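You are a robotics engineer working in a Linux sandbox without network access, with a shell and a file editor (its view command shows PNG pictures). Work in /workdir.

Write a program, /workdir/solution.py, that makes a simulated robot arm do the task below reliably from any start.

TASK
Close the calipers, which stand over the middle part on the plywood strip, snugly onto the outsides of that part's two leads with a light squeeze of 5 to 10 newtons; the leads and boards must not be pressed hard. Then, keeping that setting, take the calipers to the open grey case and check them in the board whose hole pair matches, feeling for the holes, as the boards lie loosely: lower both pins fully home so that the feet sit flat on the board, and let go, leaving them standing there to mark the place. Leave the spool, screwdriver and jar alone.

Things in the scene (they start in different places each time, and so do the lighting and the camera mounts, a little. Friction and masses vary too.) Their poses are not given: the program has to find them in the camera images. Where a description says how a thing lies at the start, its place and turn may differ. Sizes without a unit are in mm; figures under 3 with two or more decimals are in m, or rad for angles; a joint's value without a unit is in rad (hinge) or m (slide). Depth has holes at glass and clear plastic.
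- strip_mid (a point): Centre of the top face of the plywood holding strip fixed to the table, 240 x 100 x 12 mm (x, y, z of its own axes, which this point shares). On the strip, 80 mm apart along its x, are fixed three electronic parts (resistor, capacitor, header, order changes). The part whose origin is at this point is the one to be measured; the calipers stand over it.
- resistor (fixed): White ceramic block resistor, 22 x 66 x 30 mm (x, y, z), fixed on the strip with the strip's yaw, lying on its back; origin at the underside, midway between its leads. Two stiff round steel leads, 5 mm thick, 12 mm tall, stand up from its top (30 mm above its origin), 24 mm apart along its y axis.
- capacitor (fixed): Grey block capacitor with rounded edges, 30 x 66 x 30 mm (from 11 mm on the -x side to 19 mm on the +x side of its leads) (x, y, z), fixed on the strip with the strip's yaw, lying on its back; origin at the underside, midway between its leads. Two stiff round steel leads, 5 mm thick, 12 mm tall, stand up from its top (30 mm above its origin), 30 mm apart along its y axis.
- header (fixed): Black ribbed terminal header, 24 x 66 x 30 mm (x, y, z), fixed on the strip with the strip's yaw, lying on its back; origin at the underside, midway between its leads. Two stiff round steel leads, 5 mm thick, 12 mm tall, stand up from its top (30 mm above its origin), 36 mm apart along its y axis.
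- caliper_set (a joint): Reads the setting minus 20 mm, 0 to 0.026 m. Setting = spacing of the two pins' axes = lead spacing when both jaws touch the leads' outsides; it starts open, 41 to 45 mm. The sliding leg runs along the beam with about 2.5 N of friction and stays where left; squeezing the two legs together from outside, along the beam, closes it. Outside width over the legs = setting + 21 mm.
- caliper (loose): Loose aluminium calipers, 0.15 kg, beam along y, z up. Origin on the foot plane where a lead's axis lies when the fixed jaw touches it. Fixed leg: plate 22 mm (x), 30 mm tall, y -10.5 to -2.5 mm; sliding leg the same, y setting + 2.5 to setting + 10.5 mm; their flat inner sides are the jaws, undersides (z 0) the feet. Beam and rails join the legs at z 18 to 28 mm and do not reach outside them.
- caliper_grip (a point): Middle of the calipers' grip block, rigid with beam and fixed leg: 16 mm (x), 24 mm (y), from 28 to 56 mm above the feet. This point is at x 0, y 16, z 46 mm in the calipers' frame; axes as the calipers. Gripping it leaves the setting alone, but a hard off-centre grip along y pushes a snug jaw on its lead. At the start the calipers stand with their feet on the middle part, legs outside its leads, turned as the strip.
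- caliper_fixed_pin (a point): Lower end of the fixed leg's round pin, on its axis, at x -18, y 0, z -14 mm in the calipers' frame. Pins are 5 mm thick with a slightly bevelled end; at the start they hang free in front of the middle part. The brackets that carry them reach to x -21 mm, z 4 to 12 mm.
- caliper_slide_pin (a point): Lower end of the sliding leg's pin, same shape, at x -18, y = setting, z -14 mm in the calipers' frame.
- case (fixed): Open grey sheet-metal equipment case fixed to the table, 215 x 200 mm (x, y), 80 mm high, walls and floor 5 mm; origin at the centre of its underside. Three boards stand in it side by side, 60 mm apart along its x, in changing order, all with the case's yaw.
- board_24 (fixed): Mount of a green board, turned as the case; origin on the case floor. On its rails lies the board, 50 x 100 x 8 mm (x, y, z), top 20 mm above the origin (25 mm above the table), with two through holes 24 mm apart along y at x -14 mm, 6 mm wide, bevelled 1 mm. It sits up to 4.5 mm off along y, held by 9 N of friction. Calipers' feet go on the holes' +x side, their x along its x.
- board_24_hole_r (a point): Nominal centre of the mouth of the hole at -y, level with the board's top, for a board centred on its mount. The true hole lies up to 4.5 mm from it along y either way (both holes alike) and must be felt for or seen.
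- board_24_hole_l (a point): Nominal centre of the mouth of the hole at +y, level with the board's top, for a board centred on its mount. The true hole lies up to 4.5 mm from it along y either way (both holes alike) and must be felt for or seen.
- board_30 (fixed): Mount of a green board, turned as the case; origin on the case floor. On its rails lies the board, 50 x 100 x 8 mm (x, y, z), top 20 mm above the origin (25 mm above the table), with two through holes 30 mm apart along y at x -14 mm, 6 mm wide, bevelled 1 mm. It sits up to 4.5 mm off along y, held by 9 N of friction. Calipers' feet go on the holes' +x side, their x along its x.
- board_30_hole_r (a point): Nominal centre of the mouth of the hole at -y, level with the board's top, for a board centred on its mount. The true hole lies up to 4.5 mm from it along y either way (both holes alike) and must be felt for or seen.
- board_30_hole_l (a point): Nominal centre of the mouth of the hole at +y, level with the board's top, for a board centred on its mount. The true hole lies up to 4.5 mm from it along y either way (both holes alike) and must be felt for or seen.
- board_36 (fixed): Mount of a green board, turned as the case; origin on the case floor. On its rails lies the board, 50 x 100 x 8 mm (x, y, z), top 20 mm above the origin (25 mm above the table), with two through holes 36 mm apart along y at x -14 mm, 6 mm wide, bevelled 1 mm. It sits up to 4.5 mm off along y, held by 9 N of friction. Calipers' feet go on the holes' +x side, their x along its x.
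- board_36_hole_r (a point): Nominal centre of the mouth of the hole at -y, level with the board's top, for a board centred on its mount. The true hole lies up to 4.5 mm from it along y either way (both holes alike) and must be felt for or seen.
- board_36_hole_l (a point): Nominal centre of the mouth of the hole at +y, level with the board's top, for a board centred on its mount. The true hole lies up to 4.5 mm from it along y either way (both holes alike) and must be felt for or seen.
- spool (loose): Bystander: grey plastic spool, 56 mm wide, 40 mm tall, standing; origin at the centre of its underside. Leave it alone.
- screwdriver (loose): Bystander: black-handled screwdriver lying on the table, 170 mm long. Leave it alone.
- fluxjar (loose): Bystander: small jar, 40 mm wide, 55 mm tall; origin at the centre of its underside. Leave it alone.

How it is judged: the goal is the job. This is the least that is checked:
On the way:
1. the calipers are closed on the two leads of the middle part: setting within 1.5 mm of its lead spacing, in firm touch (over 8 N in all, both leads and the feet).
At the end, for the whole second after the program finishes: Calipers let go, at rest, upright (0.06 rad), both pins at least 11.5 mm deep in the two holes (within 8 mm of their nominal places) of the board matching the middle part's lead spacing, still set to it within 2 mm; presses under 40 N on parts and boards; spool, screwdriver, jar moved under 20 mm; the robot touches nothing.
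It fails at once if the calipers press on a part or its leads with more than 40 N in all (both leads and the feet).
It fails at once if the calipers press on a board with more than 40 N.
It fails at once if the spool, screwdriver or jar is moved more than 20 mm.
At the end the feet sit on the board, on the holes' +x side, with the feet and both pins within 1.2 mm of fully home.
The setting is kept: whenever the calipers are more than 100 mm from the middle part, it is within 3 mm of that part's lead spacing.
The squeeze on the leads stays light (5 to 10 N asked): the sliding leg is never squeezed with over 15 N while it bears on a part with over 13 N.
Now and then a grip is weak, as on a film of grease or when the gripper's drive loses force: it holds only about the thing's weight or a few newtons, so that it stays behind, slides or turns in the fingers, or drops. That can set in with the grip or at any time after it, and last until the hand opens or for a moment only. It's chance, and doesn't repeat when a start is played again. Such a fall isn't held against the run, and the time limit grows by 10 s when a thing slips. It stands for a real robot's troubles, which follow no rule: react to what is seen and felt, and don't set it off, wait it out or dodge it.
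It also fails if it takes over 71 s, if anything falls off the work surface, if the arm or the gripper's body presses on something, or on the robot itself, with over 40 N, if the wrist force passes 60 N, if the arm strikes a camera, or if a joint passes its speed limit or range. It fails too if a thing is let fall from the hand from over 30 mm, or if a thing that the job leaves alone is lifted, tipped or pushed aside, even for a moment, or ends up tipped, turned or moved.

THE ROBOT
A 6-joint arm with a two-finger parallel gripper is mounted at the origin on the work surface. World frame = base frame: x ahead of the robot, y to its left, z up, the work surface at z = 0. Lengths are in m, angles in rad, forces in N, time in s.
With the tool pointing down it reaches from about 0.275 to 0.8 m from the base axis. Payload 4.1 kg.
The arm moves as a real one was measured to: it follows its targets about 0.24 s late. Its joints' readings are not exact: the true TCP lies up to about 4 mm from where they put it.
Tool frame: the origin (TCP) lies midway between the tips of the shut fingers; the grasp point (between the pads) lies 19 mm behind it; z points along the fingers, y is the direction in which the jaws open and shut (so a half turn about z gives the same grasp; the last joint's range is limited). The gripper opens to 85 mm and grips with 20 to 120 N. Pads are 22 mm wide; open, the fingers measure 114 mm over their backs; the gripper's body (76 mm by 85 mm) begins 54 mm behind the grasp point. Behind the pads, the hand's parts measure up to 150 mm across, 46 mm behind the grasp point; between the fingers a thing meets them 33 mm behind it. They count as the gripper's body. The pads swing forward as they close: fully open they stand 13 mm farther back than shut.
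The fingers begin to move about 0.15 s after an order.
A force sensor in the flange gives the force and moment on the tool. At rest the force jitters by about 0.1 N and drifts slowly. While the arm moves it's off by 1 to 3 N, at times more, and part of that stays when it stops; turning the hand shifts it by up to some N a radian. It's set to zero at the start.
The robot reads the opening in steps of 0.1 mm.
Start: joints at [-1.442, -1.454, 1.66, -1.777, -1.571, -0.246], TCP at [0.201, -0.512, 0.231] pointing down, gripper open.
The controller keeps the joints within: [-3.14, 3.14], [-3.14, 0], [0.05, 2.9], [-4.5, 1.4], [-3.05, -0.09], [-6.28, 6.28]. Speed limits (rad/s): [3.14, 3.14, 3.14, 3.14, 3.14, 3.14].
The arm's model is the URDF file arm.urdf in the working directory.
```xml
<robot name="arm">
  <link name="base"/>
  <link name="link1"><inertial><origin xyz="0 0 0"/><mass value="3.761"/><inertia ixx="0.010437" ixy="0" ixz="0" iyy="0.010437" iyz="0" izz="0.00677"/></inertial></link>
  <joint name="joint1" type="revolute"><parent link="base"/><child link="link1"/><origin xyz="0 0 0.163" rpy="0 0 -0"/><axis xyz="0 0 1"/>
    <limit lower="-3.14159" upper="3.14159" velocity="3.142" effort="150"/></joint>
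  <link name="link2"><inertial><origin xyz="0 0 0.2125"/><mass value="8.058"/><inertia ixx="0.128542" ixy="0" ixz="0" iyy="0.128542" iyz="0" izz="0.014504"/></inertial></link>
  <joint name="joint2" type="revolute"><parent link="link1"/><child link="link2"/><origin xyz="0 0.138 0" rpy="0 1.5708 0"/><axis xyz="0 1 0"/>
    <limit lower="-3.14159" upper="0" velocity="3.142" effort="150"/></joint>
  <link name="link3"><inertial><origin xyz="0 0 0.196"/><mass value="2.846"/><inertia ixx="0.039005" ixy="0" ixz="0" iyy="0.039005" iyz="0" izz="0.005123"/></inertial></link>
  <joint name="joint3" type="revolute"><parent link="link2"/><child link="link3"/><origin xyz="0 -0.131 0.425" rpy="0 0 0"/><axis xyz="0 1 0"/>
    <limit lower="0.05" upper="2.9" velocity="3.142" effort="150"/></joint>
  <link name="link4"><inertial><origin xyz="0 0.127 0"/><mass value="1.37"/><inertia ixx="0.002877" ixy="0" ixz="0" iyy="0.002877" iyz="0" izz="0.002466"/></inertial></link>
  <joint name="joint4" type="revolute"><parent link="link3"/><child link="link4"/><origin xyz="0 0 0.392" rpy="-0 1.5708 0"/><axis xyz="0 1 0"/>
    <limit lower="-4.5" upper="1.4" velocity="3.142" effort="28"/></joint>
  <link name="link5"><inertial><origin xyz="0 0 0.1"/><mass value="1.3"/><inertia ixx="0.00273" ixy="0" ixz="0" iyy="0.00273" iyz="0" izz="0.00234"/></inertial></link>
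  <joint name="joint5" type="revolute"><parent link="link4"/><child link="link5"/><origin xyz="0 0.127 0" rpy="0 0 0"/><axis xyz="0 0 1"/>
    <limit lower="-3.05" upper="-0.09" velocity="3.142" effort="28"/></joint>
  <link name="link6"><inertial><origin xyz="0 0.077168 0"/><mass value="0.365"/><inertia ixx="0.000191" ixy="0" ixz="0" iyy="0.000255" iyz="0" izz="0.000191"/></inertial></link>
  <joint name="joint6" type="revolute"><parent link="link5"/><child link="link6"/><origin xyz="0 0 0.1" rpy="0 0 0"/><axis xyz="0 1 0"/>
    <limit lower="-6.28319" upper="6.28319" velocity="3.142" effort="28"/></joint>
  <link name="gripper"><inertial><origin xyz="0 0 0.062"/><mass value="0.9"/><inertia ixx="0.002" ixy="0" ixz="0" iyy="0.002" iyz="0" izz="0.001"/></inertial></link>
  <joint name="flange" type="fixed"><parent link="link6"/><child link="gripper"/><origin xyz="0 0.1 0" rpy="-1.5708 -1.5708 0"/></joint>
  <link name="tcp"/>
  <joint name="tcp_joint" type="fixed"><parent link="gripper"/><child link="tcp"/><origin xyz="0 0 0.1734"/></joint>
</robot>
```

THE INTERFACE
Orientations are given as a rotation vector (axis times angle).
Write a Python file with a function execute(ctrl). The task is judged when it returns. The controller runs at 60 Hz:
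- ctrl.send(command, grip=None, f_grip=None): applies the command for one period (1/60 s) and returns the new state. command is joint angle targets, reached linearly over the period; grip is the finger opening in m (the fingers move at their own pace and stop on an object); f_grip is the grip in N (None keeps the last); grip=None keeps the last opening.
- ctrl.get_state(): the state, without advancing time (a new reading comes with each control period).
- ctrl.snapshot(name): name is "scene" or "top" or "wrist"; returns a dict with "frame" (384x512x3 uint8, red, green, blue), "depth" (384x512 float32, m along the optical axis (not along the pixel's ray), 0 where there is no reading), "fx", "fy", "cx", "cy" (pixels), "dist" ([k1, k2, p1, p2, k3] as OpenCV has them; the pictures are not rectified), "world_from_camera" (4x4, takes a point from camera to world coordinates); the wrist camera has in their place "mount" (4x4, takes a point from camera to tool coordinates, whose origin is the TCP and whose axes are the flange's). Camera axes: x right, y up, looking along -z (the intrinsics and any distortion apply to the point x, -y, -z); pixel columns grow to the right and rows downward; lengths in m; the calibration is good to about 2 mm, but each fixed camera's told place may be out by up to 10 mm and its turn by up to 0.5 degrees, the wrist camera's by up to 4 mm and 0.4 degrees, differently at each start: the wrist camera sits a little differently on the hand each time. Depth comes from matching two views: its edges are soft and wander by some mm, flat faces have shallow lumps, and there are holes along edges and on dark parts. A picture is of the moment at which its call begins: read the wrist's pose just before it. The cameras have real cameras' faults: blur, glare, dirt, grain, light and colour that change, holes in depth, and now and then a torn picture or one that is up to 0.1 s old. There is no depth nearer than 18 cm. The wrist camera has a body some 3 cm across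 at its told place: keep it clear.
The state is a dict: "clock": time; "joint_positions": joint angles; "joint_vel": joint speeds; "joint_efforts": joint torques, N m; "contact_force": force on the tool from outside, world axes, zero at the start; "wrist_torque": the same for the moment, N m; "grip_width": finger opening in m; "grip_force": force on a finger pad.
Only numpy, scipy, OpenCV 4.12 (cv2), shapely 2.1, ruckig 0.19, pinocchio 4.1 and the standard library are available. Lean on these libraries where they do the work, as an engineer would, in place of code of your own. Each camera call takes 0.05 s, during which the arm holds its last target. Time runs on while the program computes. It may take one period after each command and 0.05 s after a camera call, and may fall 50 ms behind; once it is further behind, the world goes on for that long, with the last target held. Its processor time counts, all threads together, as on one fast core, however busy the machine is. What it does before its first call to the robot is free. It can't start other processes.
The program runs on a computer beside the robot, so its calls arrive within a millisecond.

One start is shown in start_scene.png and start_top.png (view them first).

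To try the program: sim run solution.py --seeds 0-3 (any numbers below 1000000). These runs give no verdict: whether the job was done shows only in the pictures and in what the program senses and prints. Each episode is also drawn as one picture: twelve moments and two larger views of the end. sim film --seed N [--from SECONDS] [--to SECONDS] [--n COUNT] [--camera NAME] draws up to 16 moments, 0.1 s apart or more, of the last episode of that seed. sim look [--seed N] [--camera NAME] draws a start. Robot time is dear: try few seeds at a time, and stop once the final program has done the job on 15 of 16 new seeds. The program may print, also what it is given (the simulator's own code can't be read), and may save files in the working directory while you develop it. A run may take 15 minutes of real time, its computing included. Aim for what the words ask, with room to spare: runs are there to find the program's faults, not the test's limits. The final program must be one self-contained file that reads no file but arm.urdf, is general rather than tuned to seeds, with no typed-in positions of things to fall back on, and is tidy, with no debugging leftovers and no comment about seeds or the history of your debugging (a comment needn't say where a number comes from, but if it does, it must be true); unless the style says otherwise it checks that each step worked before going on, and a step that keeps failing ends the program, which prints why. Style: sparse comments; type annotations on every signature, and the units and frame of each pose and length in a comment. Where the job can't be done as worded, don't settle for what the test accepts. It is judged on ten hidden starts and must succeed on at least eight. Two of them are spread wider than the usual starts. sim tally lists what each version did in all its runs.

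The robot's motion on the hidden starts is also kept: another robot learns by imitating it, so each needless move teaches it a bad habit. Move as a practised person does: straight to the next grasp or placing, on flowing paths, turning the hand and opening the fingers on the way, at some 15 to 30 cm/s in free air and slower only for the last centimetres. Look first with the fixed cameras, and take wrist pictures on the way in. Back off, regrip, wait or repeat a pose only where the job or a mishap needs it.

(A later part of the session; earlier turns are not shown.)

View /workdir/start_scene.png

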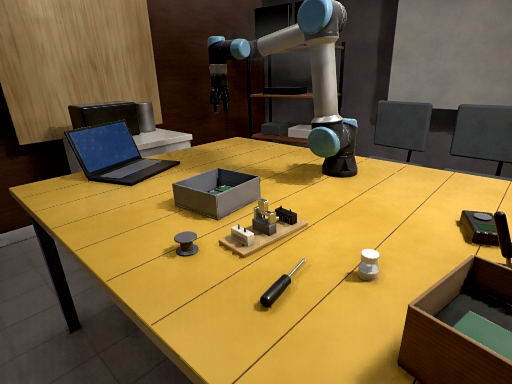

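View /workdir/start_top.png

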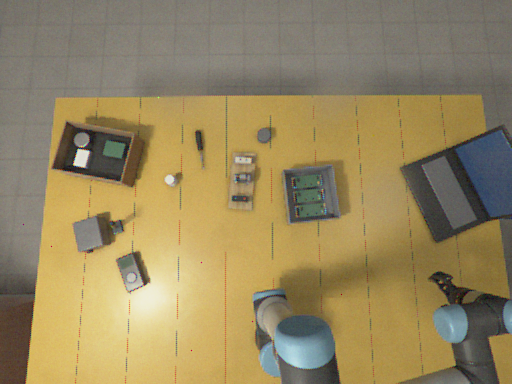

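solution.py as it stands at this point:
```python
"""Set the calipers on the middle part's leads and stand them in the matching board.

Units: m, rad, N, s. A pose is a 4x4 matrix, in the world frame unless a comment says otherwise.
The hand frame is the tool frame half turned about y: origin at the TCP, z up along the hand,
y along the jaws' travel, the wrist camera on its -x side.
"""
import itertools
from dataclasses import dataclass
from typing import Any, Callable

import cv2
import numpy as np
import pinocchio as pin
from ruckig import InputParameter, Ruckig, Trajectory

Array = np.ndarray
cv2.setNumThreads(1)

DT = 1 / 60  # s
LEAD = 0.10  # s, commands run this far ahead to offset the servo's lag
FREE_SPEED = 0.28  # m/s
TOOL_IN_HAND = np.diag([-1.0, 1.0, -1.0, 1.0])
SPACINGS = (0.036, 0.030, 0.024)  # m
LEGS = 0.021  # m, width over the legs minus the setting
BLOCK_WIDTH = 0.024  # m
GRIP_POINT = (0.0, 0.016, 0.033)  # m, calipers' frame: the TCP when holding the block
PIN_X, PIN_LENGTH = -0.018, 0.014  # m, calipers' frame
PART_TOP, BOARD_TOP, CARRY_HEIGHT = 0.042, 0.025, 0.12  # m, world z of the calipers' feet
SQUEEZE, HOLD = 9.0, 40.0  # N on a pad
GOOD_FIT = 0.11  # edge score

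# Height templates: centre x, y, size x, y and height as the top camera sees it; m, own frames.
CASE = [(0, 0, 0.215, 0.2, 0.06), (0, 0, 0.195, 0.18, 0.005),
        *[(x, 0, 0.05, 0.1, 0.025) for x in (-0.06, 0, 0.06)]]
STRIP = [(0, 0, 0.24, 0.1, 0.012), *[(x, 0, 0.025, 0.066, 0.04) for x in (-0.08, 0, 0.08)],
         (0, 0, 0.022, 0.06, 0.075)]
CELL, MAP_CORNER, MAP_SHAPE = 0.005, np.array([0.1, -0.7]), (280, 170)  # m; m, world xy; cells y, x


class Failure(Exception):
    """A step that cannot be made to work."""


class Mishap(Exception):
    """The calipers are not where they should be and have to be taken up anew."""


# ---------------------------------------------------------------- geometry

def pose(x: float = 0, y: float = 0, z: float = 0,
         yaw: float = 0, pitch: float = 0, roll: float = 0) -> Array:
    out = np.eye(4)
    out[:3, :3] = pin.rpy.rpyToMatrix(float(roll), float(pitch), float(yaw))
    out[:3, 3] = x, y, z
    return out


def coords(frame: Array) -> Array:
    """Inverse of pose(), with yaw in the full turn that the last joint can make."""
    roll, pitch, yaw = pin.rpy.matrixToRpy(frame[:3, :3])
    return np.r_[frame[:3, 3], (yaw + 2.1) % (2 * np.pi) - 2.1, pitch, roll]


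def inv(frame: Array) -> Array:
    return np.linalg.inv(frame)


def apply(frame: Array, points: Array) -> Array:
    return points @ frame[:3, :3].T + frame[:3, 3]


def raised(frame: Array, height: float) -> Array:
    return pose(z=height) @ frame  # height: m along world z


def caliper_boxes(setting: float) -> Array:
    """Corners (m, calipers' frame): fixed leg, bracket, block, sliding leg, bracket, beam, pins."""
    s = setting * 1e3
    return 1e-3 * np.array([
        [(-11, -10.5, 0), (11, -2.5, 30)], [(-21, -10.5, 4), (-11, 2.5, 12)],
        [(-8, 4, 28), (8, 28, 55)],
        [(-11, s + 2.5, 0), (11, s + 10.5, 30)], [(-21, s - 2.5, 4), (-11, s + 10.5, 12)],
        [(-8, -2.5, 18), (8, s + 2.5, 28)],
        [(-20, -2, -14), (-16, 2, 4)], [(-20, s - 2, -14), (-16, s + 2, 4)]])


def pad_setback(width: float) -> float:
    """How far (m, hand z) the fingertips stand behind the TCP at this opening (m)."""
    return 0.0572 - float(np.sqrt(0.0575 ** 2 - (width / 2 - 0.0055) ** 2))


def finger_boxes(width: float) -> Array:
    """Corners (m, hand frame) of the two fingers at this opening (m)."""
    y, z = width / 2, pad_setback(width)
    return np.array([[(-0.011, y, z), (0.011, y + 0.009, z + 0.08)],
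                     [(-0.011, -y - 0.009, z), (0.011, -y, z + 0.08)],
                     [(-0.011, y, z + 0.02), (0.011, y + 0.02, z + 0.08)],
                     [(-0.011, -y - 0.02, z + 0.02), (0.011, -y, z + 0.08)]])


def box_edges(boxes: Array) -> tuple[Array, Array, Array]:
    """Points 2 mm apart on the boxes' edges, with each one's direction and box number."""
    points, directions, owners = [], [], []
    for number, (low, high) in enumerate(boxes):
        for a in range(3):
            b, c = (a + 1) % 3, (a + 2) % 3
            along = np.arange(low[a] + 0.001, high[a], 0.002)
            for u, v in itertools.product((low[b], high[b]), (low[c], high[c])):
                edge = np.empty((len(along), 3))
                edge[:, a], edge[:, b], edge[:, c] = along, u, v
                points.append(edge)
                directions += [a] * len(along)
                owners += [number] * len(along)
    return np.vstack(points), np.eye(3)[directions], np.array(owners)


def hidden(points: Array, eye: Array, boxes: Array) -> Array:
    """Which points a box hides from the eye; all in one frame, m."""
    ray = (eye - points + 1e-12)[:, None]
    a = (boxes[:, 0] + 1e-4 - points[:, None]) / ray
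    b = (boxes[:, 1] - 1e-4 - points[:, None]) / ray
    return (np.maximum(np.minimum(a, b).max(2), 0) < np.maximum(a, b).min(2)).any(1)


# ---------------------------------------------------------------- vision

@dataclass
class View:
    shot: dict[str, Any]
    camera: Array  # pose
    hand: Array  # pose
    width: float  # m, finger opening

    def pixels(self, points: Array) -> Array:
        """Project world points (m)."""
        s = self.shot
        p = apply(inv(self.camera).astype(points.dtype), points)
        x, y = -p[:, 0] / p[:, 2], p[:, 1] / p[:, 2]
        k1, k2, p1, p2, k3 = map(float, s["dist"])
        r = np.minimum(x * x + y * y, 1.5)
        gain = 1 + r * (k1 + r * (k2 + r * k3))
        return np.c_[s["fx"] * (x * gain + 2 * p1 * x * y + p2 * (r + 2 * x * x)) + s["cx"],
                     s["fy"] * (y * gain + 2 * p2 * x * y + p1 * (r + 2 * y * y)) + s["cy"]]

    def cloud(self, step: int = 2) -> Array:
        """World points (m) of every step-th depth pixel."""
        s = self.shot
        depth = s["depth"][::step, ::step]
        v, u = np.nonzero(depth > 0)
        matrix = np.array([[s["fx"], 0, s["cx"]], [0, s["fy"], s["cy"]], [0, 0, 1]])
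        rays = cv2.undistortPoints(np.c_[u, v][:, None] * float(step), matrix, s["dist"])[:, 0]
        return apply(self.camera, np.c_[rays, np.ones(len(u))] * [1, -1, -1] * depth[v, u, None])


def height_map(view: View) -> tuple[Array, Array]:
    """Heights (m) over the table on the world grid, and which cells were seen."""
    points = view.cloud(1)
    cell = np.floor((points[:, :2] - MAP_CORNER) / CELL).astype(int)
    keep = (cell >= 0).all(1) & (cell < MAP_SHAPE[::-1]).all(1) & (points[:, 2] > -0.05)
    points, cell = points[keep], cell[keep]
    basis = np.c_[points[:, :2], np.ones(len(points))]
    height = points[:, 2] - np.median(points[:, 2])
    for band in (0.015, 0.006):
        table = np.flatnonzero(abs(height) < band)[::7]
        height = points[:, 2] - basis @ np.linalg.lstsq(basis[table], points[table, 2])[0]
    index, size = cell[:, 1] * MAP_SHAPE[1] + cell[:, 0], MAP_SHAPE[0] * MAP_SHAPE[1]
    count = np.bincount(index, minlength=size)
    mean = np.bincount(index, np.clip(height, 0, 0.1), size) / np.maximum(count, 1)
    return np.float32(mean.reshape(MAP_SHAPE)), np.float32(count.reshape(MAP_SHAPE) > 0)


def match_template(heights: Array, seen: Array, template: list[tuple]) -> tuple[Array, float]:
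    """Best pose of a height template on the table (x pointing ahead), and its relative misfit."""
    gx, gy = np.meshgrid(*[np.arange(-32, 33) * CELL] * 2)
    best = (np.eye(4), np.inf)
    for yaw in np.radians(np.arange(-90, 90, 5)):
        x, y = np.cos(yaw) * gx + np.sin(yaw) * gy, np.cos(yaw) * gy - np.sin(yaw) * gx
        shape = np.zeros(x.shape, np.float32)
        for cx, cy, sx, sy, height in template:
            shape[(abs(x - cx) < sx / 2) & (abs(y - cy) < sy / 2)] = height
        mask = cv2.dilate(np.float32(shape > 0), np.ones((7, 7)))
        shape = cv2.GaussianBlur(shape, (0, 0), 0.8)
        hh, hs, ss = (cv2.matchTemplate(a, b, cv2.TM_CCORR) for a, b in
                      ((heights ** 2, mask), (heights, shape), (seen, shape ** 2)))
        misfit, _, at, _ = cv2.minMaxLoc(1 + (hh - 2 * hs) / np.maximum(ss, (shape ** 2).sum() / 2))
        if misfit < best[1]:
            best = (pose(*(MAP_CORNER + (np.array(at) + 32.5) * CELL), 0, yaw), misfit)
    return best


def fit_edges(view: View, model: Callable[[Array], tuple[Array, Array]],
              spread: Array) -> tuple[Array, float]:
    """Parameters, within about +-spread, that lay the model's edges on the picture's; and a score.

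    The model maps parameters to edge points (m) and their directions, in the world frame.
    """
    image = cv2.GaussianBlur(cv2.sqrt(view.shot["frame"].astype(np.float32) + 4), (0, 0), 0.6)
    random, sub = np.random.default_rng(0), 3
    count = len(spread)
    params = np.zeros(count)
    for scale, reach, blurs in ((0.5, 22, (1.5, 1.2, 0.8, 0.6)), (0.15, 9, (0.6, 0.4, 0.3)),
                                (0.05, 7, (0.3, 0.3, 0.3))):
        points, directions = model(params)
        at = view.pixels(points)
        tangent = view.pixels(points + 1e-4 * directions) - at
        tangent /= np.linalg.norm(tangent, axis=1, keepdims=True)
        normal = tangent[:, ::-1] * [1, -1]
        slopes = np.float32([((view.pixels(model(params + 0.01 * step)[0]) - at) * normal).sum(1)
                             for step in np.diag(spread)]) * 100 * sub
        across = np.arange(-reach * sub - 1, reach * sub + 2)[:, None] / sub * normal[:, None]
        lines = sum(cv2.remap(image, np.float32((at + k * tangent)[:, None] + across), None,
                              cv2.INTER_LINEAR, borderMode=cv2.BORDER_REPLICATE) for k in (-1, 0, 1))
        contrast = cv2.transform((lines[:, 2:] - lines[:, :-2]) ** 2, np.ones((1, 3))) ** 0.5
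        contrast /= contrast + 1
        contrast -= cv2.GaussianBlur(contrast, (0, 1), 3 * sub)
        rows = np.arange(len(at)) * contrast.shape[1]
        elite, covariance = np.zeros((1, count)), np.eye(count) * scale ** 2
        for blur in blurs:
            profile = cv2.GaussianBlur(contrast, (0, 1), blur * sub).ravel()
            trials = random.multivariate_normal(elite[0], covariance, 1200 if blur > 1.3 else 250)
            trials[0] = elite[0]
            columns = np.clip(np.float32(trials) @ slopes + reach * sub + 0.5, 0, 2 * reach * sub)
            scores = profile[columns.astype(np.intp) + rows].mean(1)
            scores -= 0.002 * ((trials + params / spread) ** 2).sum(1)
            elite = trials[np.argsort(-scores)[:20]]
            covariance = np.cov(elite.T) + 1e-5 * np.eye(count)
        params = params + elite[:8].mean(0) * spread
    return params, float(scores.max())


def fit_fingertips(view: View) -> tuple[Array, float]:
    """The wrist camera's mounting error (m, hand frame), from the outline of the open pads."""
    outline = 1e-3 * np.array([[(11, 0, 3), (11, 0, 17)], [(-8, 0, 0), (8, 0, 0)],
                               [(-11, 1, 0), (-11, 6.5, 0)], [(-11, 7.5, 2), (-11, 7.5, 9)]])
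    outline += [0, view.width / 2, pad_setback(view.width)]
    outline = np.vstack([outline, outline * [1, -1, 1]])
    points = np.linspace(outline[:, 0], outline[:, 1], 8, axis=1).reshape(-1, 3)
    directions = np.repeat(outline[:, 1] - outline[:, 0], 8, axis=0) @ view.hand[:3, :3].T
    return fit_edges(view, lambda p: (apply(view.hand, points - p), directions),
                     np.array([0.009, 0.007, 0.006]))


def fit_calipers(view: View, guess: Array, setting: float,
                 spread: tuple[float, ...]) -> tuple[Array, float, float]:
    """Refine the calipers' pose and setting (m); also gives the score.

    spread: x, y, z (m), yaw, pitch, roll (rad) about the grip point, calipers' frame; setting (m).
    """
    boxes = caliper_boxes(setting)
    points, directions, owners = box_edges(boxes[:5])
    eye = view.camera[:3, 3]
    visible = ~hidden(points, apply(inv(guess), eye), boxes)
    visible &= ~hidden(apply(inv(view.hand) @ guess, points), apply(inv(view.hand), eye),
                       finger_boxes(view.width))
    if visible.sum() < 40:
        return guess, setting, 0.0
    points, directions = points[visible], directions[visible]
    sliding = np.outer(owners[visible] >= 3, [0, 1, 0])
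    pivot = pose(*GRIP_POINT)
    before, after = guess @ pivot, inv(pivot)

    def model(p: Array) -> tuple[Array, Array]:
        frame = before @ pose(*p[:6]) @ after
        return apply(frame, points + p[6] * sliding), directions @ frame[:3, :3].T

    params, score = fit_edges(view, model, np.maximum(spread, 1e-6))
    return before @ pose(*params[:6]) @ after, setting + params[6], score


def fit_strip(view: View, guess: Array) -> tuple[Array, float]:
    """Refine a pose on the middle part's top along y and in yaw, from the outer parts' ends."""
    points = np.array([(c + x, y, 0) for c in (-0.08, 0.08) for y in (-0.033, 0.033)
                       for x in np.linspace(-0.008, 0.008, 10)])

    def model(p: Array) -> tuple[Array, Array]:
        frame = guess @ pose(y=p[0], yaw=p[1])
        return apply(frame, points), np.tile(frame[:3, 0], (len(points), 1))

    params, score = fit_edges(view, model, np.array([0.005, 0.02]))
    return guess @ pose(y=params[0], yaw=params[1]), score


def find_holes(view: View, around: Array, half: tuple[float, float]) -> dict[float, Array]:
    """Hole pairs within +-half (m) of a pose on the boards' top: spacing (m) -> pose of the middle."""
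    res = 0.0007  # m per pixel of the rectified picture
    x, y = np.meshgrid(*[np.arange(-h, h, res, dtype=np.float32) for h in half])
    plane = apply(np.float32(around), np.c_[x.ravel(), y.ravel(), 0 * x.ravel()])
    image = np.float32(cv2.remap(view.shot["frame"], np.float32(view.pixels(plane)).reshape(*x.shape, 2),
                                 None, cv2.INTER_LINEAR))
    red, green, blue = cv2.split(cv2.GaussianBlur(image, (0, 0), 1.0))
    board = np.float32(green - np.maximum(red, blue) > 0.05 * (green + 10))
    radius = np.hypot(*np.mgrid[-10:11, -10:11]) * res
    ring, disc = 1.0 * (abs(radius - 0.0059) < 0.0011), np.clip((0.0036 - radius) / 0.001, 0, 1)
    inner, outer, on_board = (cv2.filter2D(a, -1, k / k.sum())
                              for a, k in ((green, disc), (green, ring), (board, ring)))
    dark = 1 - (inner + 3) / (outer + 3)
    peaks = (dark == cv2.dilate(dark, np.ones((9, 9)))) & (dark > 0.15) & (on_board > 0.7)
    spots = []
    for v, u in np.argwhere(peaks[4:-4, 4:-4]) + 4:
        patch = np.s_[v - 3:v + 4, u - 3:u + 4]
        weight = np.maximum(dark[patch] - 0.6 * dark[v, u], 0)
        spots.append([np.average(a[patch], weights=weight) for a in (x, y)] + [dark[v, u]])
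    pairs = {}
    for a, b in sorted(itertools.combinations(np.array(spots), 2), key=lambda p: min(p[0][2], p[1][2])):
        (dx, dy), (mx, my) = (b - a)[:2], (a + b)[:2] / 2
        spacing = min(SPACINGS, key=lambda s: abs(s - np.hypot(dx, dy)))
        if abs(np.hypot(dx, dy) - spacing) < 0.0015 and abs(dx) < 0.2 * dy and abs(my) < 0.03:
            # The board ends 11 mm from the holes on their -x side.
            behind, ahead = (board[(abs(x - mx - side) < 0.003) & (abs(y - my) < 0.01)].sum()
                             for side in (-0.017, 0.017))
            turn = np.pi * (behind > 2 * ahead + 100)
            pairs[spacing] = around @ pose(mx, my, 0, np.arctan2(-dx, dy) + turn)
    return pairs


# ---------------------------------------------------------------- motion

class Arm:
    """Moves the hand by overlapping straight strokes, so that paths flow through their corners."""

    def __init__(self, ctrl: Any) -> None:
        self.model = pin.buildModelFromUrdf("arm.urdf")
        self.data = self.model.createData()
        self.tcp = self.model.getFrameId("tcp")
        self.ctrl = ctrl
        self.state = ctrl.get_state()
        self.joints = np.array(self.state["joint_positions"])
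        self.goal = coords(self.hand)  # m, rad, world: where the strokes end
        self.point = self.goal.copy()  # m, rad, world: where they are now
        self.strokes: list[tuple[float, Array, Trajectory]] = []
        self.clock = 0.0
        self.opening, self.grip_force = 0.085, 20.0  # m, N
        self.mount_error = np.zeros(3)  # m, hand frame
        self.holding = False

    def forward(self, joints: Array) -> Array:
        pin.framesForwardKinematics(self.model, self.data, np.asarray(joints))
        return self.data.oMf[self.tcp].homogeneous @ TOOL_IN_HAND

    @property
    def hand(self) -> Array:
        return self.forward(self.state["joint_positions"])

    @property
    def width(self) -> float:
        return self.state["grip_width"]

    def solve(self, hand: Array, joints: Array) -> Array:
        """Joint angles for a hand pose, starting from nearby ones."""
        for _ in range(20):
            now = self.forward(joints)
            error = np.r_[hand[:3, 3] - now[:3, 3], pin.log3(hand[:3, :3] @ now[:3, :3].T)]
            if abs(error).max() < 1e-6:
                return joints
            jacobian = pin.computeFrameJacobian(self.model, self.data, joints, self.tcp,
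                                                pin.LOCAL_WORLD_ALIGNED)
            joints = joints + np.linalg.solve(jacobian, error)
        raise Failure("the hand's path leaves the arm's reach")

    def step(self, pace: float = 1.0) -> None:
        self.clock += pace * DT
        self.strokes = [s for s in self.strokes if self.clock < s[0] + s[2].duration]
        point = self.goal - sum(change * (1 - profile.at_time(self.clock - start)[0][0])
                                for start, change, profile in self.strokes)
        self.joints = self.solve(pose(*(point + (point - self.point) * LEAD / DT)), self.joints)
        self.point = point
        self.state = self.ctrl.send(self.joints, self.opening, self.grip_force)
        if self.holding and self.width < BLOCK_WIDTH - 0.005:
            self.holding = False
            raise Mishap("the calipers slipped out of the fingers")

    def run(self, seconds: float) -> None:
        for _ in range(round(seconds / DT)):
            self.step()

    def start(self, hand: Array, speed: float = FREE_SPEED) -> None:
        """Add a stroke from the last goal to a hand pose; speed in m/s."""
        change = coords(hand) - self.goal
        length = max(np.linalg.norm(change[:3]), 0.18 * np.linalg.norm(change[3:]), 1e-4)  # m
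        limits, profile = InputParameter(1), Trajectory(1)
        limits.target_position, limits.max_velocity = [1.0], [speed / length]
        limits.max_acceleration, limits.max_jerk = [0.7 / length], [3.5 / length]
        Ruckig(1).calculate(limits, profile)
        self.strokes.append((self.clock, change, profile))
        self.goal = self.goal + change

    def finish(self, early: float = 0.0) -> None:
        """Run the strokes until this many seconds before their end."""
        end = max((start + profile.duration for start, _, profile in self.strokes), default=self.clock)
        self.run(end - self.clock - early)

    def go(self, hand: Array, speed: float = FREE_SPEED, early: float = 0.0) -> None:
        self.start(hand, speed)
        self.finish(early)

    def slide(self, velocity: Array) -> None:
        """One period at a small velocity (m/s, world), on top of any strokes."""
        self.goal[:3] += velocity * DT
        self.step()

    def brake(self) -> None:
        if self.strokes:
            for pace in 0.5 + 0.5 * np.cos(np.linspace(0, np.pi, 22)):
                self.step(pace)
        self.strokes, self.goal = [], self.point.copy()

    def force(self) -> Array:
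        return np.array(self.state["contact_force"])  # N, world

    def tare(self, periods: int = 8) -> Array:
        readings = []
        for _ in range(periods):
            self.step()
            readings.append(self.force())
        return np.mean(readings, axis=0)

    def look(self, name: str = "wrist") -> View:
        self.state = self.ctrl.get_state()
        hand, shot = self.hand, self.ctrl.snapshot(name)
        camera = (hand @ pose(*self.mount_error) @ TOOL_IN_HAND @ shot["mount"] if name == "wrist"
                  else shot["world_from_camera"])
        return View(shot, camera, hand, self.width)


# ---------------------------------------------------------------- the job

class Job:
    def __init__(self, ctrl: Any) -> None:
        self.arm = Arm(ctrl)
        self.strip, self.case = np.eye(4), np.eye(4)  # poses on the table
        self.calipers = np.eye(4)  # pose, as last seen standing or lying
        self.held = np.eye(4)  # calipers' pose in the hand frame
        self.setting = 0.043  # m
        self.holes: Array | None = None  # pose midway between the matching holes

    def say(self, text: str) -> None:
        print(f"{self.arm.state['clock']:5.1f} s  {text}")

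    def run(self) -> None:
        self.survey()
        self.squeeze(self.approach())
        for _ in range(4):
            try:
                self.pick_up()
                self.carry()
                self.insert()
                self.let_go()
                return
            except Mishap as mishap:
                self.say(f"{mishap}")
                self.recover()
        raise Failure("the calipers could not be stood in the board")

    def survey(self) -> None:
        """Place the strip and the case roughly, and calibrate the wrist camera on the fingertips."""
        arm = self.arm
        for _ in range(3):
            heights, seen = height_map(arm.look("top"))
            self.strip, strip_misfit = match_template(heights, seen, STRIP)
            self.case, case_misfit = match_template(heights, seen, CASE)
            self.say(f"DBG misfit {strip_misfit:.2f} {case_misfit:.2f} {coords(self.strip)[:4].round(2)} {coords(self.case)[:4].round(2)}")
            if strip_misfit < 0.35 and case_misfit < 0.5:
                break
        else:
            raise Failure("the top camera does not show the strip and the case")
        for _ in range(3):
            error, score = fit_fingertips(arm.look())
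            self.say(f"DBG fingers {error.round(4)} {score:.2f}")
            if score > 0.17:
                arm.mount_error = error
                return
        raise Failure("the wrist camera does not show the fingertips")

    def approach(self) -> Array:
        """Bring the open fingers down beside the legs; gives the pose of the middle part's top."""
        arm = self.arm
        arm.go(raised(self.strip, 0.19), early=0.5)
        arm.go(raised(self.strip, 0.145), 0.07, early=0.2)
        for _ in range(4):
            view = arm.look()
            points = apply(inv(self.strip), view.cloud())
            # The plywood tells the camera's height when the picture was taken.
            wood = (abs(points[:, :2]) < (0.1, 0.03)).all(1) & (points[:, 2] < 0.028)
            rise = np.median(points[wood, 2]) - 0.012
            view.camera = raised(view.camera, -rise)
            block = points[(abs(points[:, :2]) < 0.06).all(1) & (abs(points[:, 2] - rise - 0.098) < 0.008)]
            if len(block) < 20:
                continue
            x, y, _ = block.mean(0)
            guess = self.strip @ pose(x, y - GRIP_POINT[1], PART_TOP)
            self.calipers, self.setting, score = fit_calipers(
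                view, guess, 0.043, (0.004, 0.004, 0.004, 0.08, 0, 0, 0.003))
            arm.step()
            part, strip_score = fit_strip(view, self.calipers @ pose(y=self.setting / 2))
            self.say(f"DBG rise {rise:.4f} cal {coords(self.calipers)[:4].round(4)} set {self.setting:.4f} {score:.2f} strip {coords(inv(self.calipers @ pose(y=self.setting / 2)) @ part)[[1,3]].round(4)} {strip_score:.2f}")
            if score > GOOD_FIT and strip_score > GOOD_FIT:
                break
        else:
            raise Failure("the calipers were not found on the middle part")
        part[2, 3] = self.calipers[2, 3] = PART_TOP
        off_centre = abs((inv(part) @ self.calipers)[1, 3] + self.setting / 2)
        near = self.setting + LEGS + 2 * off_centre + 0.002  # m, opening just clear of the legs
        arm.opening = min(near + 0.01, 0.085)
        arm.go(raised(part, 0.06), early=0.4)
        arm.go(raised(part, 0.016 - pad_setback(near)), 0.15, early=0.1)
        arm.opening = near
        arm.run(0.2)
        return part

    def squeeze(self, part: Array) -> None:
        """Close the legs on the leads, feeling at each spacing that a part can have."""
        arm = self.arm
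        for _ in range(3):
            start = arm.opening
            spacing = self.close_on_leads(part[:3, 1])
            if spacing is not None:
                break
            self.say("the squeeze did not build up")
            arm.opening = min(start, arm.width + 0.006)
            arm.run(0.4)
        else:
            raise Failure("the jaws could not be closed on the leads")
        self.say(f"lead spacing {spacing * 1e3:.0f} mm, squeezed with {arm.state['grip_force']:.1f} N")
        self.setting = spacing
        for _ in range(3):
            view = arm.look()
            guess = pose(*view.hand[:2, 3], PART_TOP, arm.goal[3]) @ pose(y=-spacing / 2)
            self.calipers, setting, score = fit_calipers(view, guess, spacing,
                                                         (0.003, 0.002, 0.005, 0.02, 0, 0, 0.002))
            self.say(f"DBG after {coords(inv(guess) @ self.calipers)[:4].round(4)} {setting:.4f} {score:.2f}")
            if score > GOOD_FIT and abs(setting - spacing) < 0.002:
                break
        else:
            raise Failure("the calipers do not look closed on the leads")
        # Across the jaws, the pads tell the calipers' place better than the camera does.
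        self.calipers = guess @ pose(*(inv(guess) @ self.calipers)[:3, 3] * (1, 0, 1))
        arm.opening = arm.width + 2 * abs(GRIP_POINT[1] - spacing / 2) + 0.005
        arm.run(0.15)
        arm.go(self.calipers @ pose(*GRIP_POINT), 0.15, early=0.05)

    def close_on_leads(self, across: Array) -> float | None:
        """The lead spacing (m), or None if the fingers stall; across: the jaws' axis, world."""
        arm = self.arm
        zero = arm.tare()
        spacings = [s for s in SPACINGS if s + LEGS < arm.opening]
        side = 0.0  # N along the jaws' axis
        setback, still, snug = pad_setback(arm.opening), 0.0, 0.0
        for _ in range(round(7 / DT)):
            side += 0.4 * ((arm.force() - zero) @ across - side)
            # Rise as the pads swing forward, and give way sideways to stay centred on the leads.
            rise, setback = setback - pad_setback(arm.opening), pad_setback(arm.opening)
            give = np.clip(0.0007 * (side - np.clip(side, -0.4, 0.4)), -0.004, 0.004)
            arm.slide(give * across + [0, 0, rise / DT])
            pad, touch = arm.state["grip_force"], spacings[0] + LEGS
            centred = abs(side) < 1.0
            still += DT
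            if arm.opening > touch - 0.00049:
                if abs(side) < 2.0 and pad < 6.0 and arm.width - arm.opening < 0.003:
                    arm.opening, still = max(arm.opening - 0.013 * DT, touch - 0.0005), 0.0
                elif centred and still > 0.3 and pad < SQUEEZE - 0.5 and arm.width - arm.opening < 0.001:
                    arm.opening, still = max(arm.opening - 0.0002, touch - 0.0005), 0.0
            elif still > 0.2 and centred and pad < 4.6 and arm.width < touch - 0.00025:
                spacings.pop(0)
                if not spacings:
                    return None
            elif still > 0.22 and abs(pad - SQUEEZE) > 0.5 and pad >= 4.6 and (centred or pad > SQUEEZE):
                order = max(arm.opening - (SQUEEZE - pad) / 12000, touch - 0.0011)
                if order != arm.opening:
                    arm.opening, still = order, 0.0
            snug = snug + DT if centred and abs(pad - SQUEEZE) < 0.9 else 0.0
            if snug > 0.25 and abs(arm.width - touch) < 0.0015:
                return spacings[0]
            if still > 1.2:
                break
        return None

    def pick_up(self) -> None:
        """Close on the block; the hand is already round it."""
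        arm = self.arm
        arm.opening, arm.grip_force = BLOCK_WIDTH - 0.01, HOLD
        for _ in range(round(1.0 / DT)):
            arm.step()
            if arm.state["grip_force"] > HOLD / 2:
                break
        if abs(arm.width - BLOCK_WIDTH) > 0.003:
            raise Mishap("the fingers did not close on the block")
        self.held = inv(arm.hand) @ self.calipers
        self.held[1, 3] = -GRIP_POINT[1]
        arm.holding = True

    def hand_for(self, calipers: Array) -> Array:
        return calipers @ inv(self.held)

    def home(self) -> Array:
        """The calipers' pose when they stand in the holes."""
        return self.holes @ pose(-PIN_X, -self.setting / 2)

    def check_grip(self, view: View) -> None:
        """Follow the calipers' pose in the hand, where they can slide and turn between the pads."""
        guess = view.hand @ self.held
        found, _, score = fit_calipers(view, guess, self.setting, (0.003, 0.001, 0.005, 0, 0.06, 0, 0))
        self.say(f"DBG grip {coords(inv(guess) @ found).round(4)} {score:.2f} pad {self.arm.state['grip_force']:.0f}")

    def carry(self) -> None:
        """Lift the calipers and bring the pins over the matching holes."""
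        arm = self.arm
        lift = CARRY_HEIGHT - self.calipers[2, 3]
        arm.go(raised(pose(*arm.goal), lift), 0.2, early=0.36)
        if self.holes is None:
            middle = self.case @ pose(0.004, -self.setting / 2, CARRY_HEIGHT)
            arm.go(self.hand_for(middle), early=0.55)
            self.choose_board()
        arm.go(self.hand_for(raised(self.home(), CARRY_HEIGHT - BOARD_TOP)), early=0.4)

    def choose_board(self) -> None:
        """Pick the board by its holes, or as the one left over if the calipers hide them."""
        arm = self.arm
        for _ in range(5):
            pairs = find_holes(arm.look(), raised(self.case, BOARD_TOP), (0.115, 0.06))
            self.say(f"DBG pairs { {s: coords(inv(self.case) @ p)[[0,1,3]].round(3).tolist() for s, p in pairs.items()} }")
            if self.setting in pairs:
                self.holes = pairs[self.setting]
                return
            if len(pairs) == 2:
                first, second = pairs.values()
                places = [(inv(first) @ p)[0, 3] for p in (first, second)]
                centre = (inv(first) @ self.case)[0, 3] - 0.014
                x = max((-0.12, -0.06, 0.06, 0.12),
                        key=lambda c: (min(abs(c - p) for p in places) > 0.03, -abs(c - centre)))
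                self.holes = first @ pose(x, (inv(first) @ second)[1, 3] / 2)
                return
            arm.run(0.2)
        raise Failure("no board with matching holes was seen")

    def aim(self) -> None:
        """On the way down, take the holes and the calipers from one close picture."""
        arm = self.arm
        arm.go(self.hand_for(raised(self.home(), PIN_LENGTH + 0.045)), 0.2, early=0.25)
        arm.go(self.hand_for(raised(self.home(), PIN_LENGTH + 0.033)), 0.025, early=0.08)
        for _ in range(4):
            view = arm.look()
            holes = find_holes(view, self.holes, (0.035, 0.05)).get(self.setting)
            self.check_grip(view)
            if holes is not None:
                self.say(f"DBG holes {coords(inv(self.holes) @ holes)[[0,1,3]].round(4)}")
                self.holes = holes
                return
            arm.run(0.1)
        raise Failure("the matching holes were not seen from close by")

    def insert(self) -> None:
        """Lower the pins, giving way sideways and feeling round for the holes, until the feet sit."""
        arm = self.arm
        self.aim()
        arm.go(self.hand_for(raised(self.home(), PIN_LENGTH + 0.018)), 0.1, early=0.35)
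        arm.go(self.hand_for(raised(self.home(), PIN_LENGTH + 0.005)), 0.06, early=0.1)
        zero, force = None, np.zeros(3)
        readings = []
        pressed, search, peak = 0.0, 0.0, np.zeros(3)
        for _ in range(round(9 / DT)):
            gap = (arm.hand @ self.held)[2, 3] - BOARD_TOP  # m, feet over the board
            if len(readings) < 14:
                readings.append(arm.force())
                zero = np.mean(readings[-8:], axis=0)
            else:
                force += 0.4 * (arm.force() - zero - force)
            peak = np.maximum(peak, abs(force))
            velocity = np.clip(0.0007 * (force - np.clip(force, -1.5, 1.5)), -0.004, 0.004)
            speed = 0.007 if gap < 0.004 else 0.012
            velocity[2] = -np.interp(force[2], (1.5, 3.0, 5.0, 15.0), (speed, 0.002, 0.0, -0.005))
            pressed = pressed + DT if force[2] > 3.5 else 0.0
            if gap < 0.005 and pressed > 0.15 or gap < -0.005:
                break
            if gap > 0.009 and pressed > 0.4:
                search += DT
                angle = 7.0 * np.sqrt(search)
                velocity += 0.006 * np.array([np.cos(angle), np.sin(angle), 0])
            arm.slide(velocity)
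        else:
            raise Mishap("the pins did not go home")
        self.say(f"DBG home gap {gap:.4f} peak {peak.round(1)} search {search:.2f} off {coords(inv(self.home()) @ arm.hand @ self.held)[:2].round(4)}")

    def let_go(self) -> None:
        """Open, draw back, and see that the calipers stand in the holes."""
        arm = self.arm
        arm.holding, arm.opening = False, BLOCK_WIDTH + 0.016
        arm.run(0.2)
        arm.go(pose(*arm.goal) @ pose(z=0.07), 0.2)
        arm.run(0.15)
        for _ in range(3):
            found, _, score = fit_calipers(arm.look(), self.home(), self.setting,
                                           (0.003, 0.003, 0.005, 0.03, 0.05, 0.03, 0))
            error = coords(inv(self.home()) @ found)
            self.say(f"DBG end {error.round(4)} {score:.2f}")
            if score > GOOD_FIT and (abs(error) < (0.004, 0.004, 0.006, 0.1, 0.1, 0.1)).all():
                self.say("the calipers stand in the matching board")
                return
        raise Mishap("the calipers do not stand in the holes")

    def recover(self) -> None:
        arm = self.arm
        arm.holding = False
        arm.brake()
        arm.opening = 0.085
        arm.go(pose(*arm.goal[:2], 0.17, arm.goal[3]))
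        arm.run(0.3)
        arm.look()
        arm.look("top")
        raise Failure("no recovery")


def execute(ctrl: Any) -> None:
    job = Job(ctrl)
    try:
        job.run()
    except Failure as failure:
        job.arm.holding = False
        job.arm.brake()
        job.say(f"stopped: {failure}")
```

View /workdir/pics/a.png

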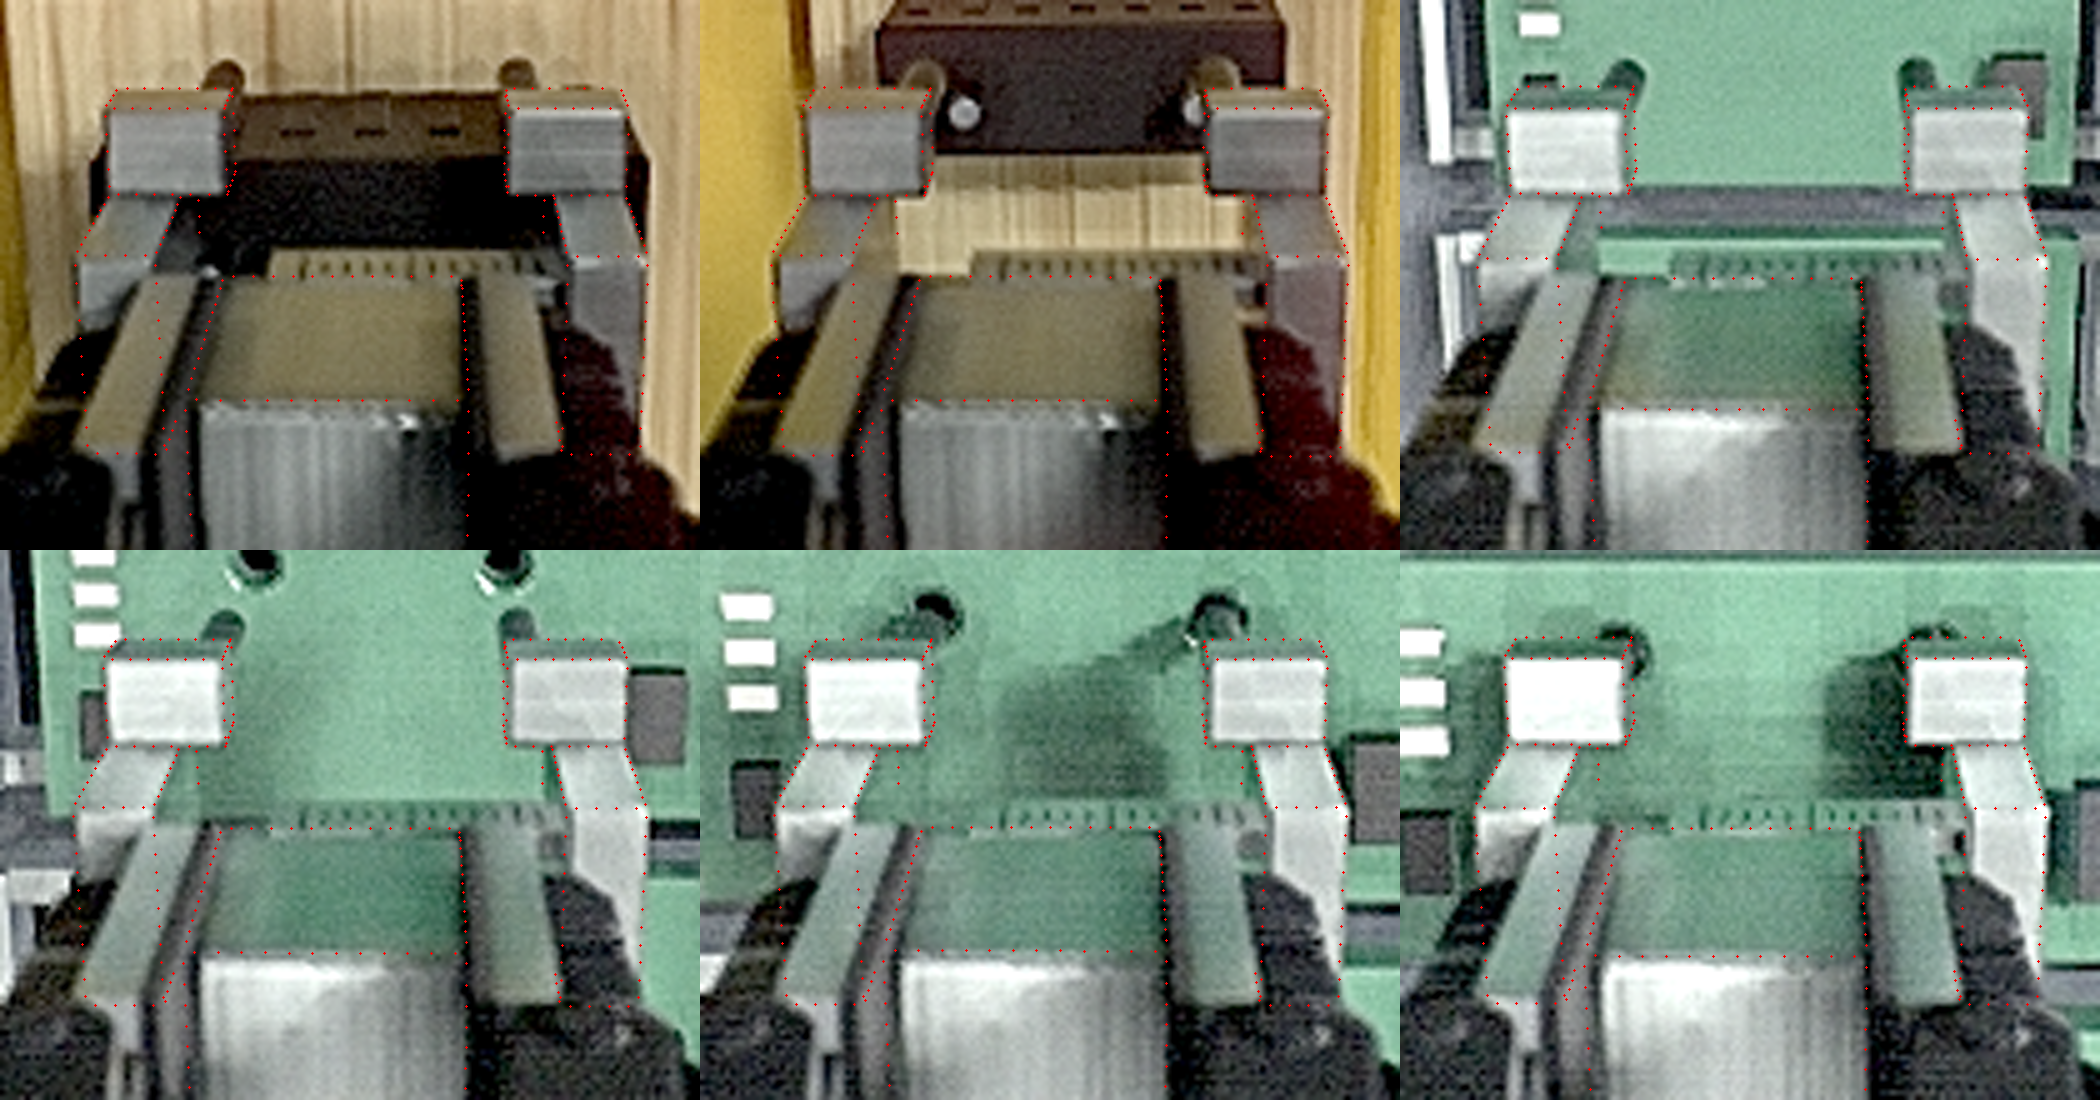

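```bash
cd /workdir; python3 - <<'E'
s=open('solution.py').read()
s=s.replace('''def find_holes(view: View, around: Array, half: tuple[float, float]) -> dict[float, Array]:
    """Hole pairs within +-half (m) of a pose on the boards' top: spacing (m) -> pose of the middle."""''','''def find_holes(view: View, around: Array, half: tuple[float, float], pins: Array) -> dict[float, Array]:
    """Hole pairs within +-half (m) of a pose on the boards' top: spacing (m) -> pose of the middle.

    pins: the held pins' tips (m, world), which look much like holes.
    """''')
s=s.replace('''    image = np.float32(cv2.remap(view.shot["frame"], np.float32(view.pixels(plane)).reshape(*x.shape, 2),
                                 None, cv2.INTER_LINEAR))
''','''    source = np.float32(view.pixels(plane)).reshape(*x.shape, 2)
    image = np.float32(cv2.remap(view.shot["frame"], source, None, cv2.INTER_LINEAR))
''')
s=s.replace('''        patch = np.s_''','''        if np.linalg.norm(view.pixels(pins) - source[v, u], axis=1).min() < 5:
            continue
        patch = np.s_''')
s=s.replace('''            pairs = find_holes(arm.look(), raised(self.case, BOARD_TOP), (0.115, 0.06))
''','''            view = arm.look()
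            pairs = find_holes(view, raised(self.case, BOARD_TOP), (0.115, 0.06), self.pins(view.hand))
''')
s=s.replace("(0.035, 0.05)).get","(0.035, 0.05), self.pins(view.hand)).get")
s=s.replace('''    def home(self)''','''    def pins(self, hand: Array) -> Array:
        """The held pins' tips (m, world) at a hand pose."""
        return apply(hand @ self.held, np.array([(PIN_X, y, -PIN_LENGTH) for y in (0, self.setting)]))

    def home(self)''')
open('solution.py','w').write(s)
E
cat solution.py harness.txt > t.py; sim run t.py --seeds 10-13
```

```text
seed 10: ran (12.42 s, 0.14 s of it while the program computed)
  peaks (forces smoothed over 0.04 s; joint_speed as a share of its limit): {'wrist_N': 6.28, 'joint_speed': 0.48}
  printed:
      0.0 s  DBG misfit 0.10 0.29 [ 0.54  0.13  0.   -0.26] [ 0.55 -0.11  0.   -0.17]
      0.2 s  DBG fingers [-0.0048  0.0013 -0.0007] 0.33
      3.7 s  DBG rise 0.0026 cal [ 0.5406  0.1034  0.0367 -0.2343] set 0.0437 0.18 strip [ 0.0002 -0.0098] 0.24
      8.2 s  lead spacing 24 mm, squeezed with 8.9 N
      8.2 s  DBG after [-0.0012 -0.0001 -0.0008  0.0025] 0.0237 0.17
      9.8 s  the calipers slipped out of the fingers
     11.1 s  stopped: no recovery
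    d/r79861_641.pkl
seed 11: ran (16.24 s, 0.11 s of it while the program computed)
  peaks (forces smoothed over 0.04 s; joint_speed as a share of its limit): {'wrist_N': 8.64, 'joint_speed': 0.53}
  printed:
      0.0 s  DBG misfit 0.10 0.36 [ 0.46  0.12  0.   -0.35] [ 0.45 -0.32  0.   -0.35]
      0.2 s  DBG fingers [-0.0056 -0.0023 -0.0009] 0.33
      3.5 s  DBG rise 0.0023 cal [ 0.4692  0.0996  0.0382 -0.3533] set 0.0435 0.22 strip [0.0001 0.0194] 0.31
      6.6 s  lead spacing 36 mm, squeezed with 9.0 N
      6.6 s  DBG after [-0.0014  0.0001 -0.0001 -0.0133] 0.0359 0.18
      9.9 s  DBG pairs {0.024: [-0.067, 0.001, 0.011], 0.03: [-0.024, 0.014, 0.011], 0.036: [-0.007, 0.004, 0.016]}
     11.1 s  DBG grip [ 0.0005  0.0003  0.0002  0.     -0.0119 -0.    ] 0.20 pad 42
     11.1 s  DBG holes [-0.0003  0.0001 -0.0002]
     13.7 s  DBG home gap 0.0002 peak [1.5 1.6 9.9] search 0.00 off [ 0.0004 -0.0002]
     14.9 s  DBG end [ 0.0012  0.     -0.0023 -0.0179  0.0066 -0.0035] 0.25
     14.9 s  the calipers stand in the matching board
    d/r44819_869.pkl
seed 12: ran (16.75 s, 0.18 s of it while the program computed)
  peaks (forces smoothed over 0.04 s; joint_speed as a share of its limit): {'wrist_N': 10.14, 'joint_speed': 0.45}
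  printed:
      0.0 s  DBG misfit 0.12 0.31 [ 0.59  0.26  0.   -0.26] [ 0.61 -0.13  0.    0.35]
      0.2 s  DBG fingers [-0.0012 -0.0009 -0.0045] 0.30
      4.3 s  DBG rise 0.0014 cal [ 0.5863  0.2325  0.0409 -0.2054] set 0.0449 0.20 strip [-0.0006 -0.0188] 0.30
      7.5 s  lead spacing 36 mm, squeezed with 9.0 N
      7.5 s  DBG after [-0.0012  0.0002  0.0021  0.0038] 0.0357 0.20
     10.7 s  DBG pairs {0.024: [-0.074, -0.006, -0.036], 0.036: [-0.014, -0.01, -0.035], 0.03: [0.047, -0.012, -0.032]}
     11.9 s  DBG grip [ 0.0003 -0.     -0.0001 -0.     -0.0066  0.    ] 0.20 pad 42
     11.9 s  DBG holes [ 0.0004  0.001  -0.0029]
     14.2 s  DBG home gap 0.0021 peak [ 4.   2.8 11.2] search 0.00 off [0.0001 0.0002]
     15.4 s  DBG end [-0.0006  0.0001  0.0019 -0.004   0.0328 -0.0104] 0.24
     15.4 s  the calipers stand in the matching board
    d/r26166_895.pkl
seed 13: ran (12.19 s, 0.12 s of it while the program computed)
  peaks (forces smoothed over 0.04 s; joint_speed as a share of its limit): {'wrist_N': 6.68, 'joint_speed': 0.5}
  printed:
      0.0 s  DBG misfit 0.08 0.31 [ 0.44  0.23  0.   -0.17] [ 0.65 -0.14  0.   -0.52]
      0.2 s  DBG fingers [-0.0027 -0.0031 -0.0038] 0.30
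      3.9 s  DBG rise 0.0022 cal [ 0.4264  0.2049  0.0388 -0.1647] set 0.0454 0.20 strip [-0.001  -0.0051] 0.33
      7.9 s  lead spacing 30 mm, squeezed with 8.9 N
      7.9 s  DBG after [-0.0003  0.0002  0.0009  0.0096] 0.0298 0.22
      9.5 s  the calipers slipped out of the fingers
     10.8 s  stopped: no recovery
    d/r47830_628.pkl
seed 10 drawn, picture: /workdir/pics/film_9_10.png
seed 11 drawn, picture: /workdir/pics/film_9_11.png
seed 12 drawn, picture: /workdir/pics/film_9_12.png
seed 13 drawn, picture: /workdir/pics/film_9_13.png
4 run
```

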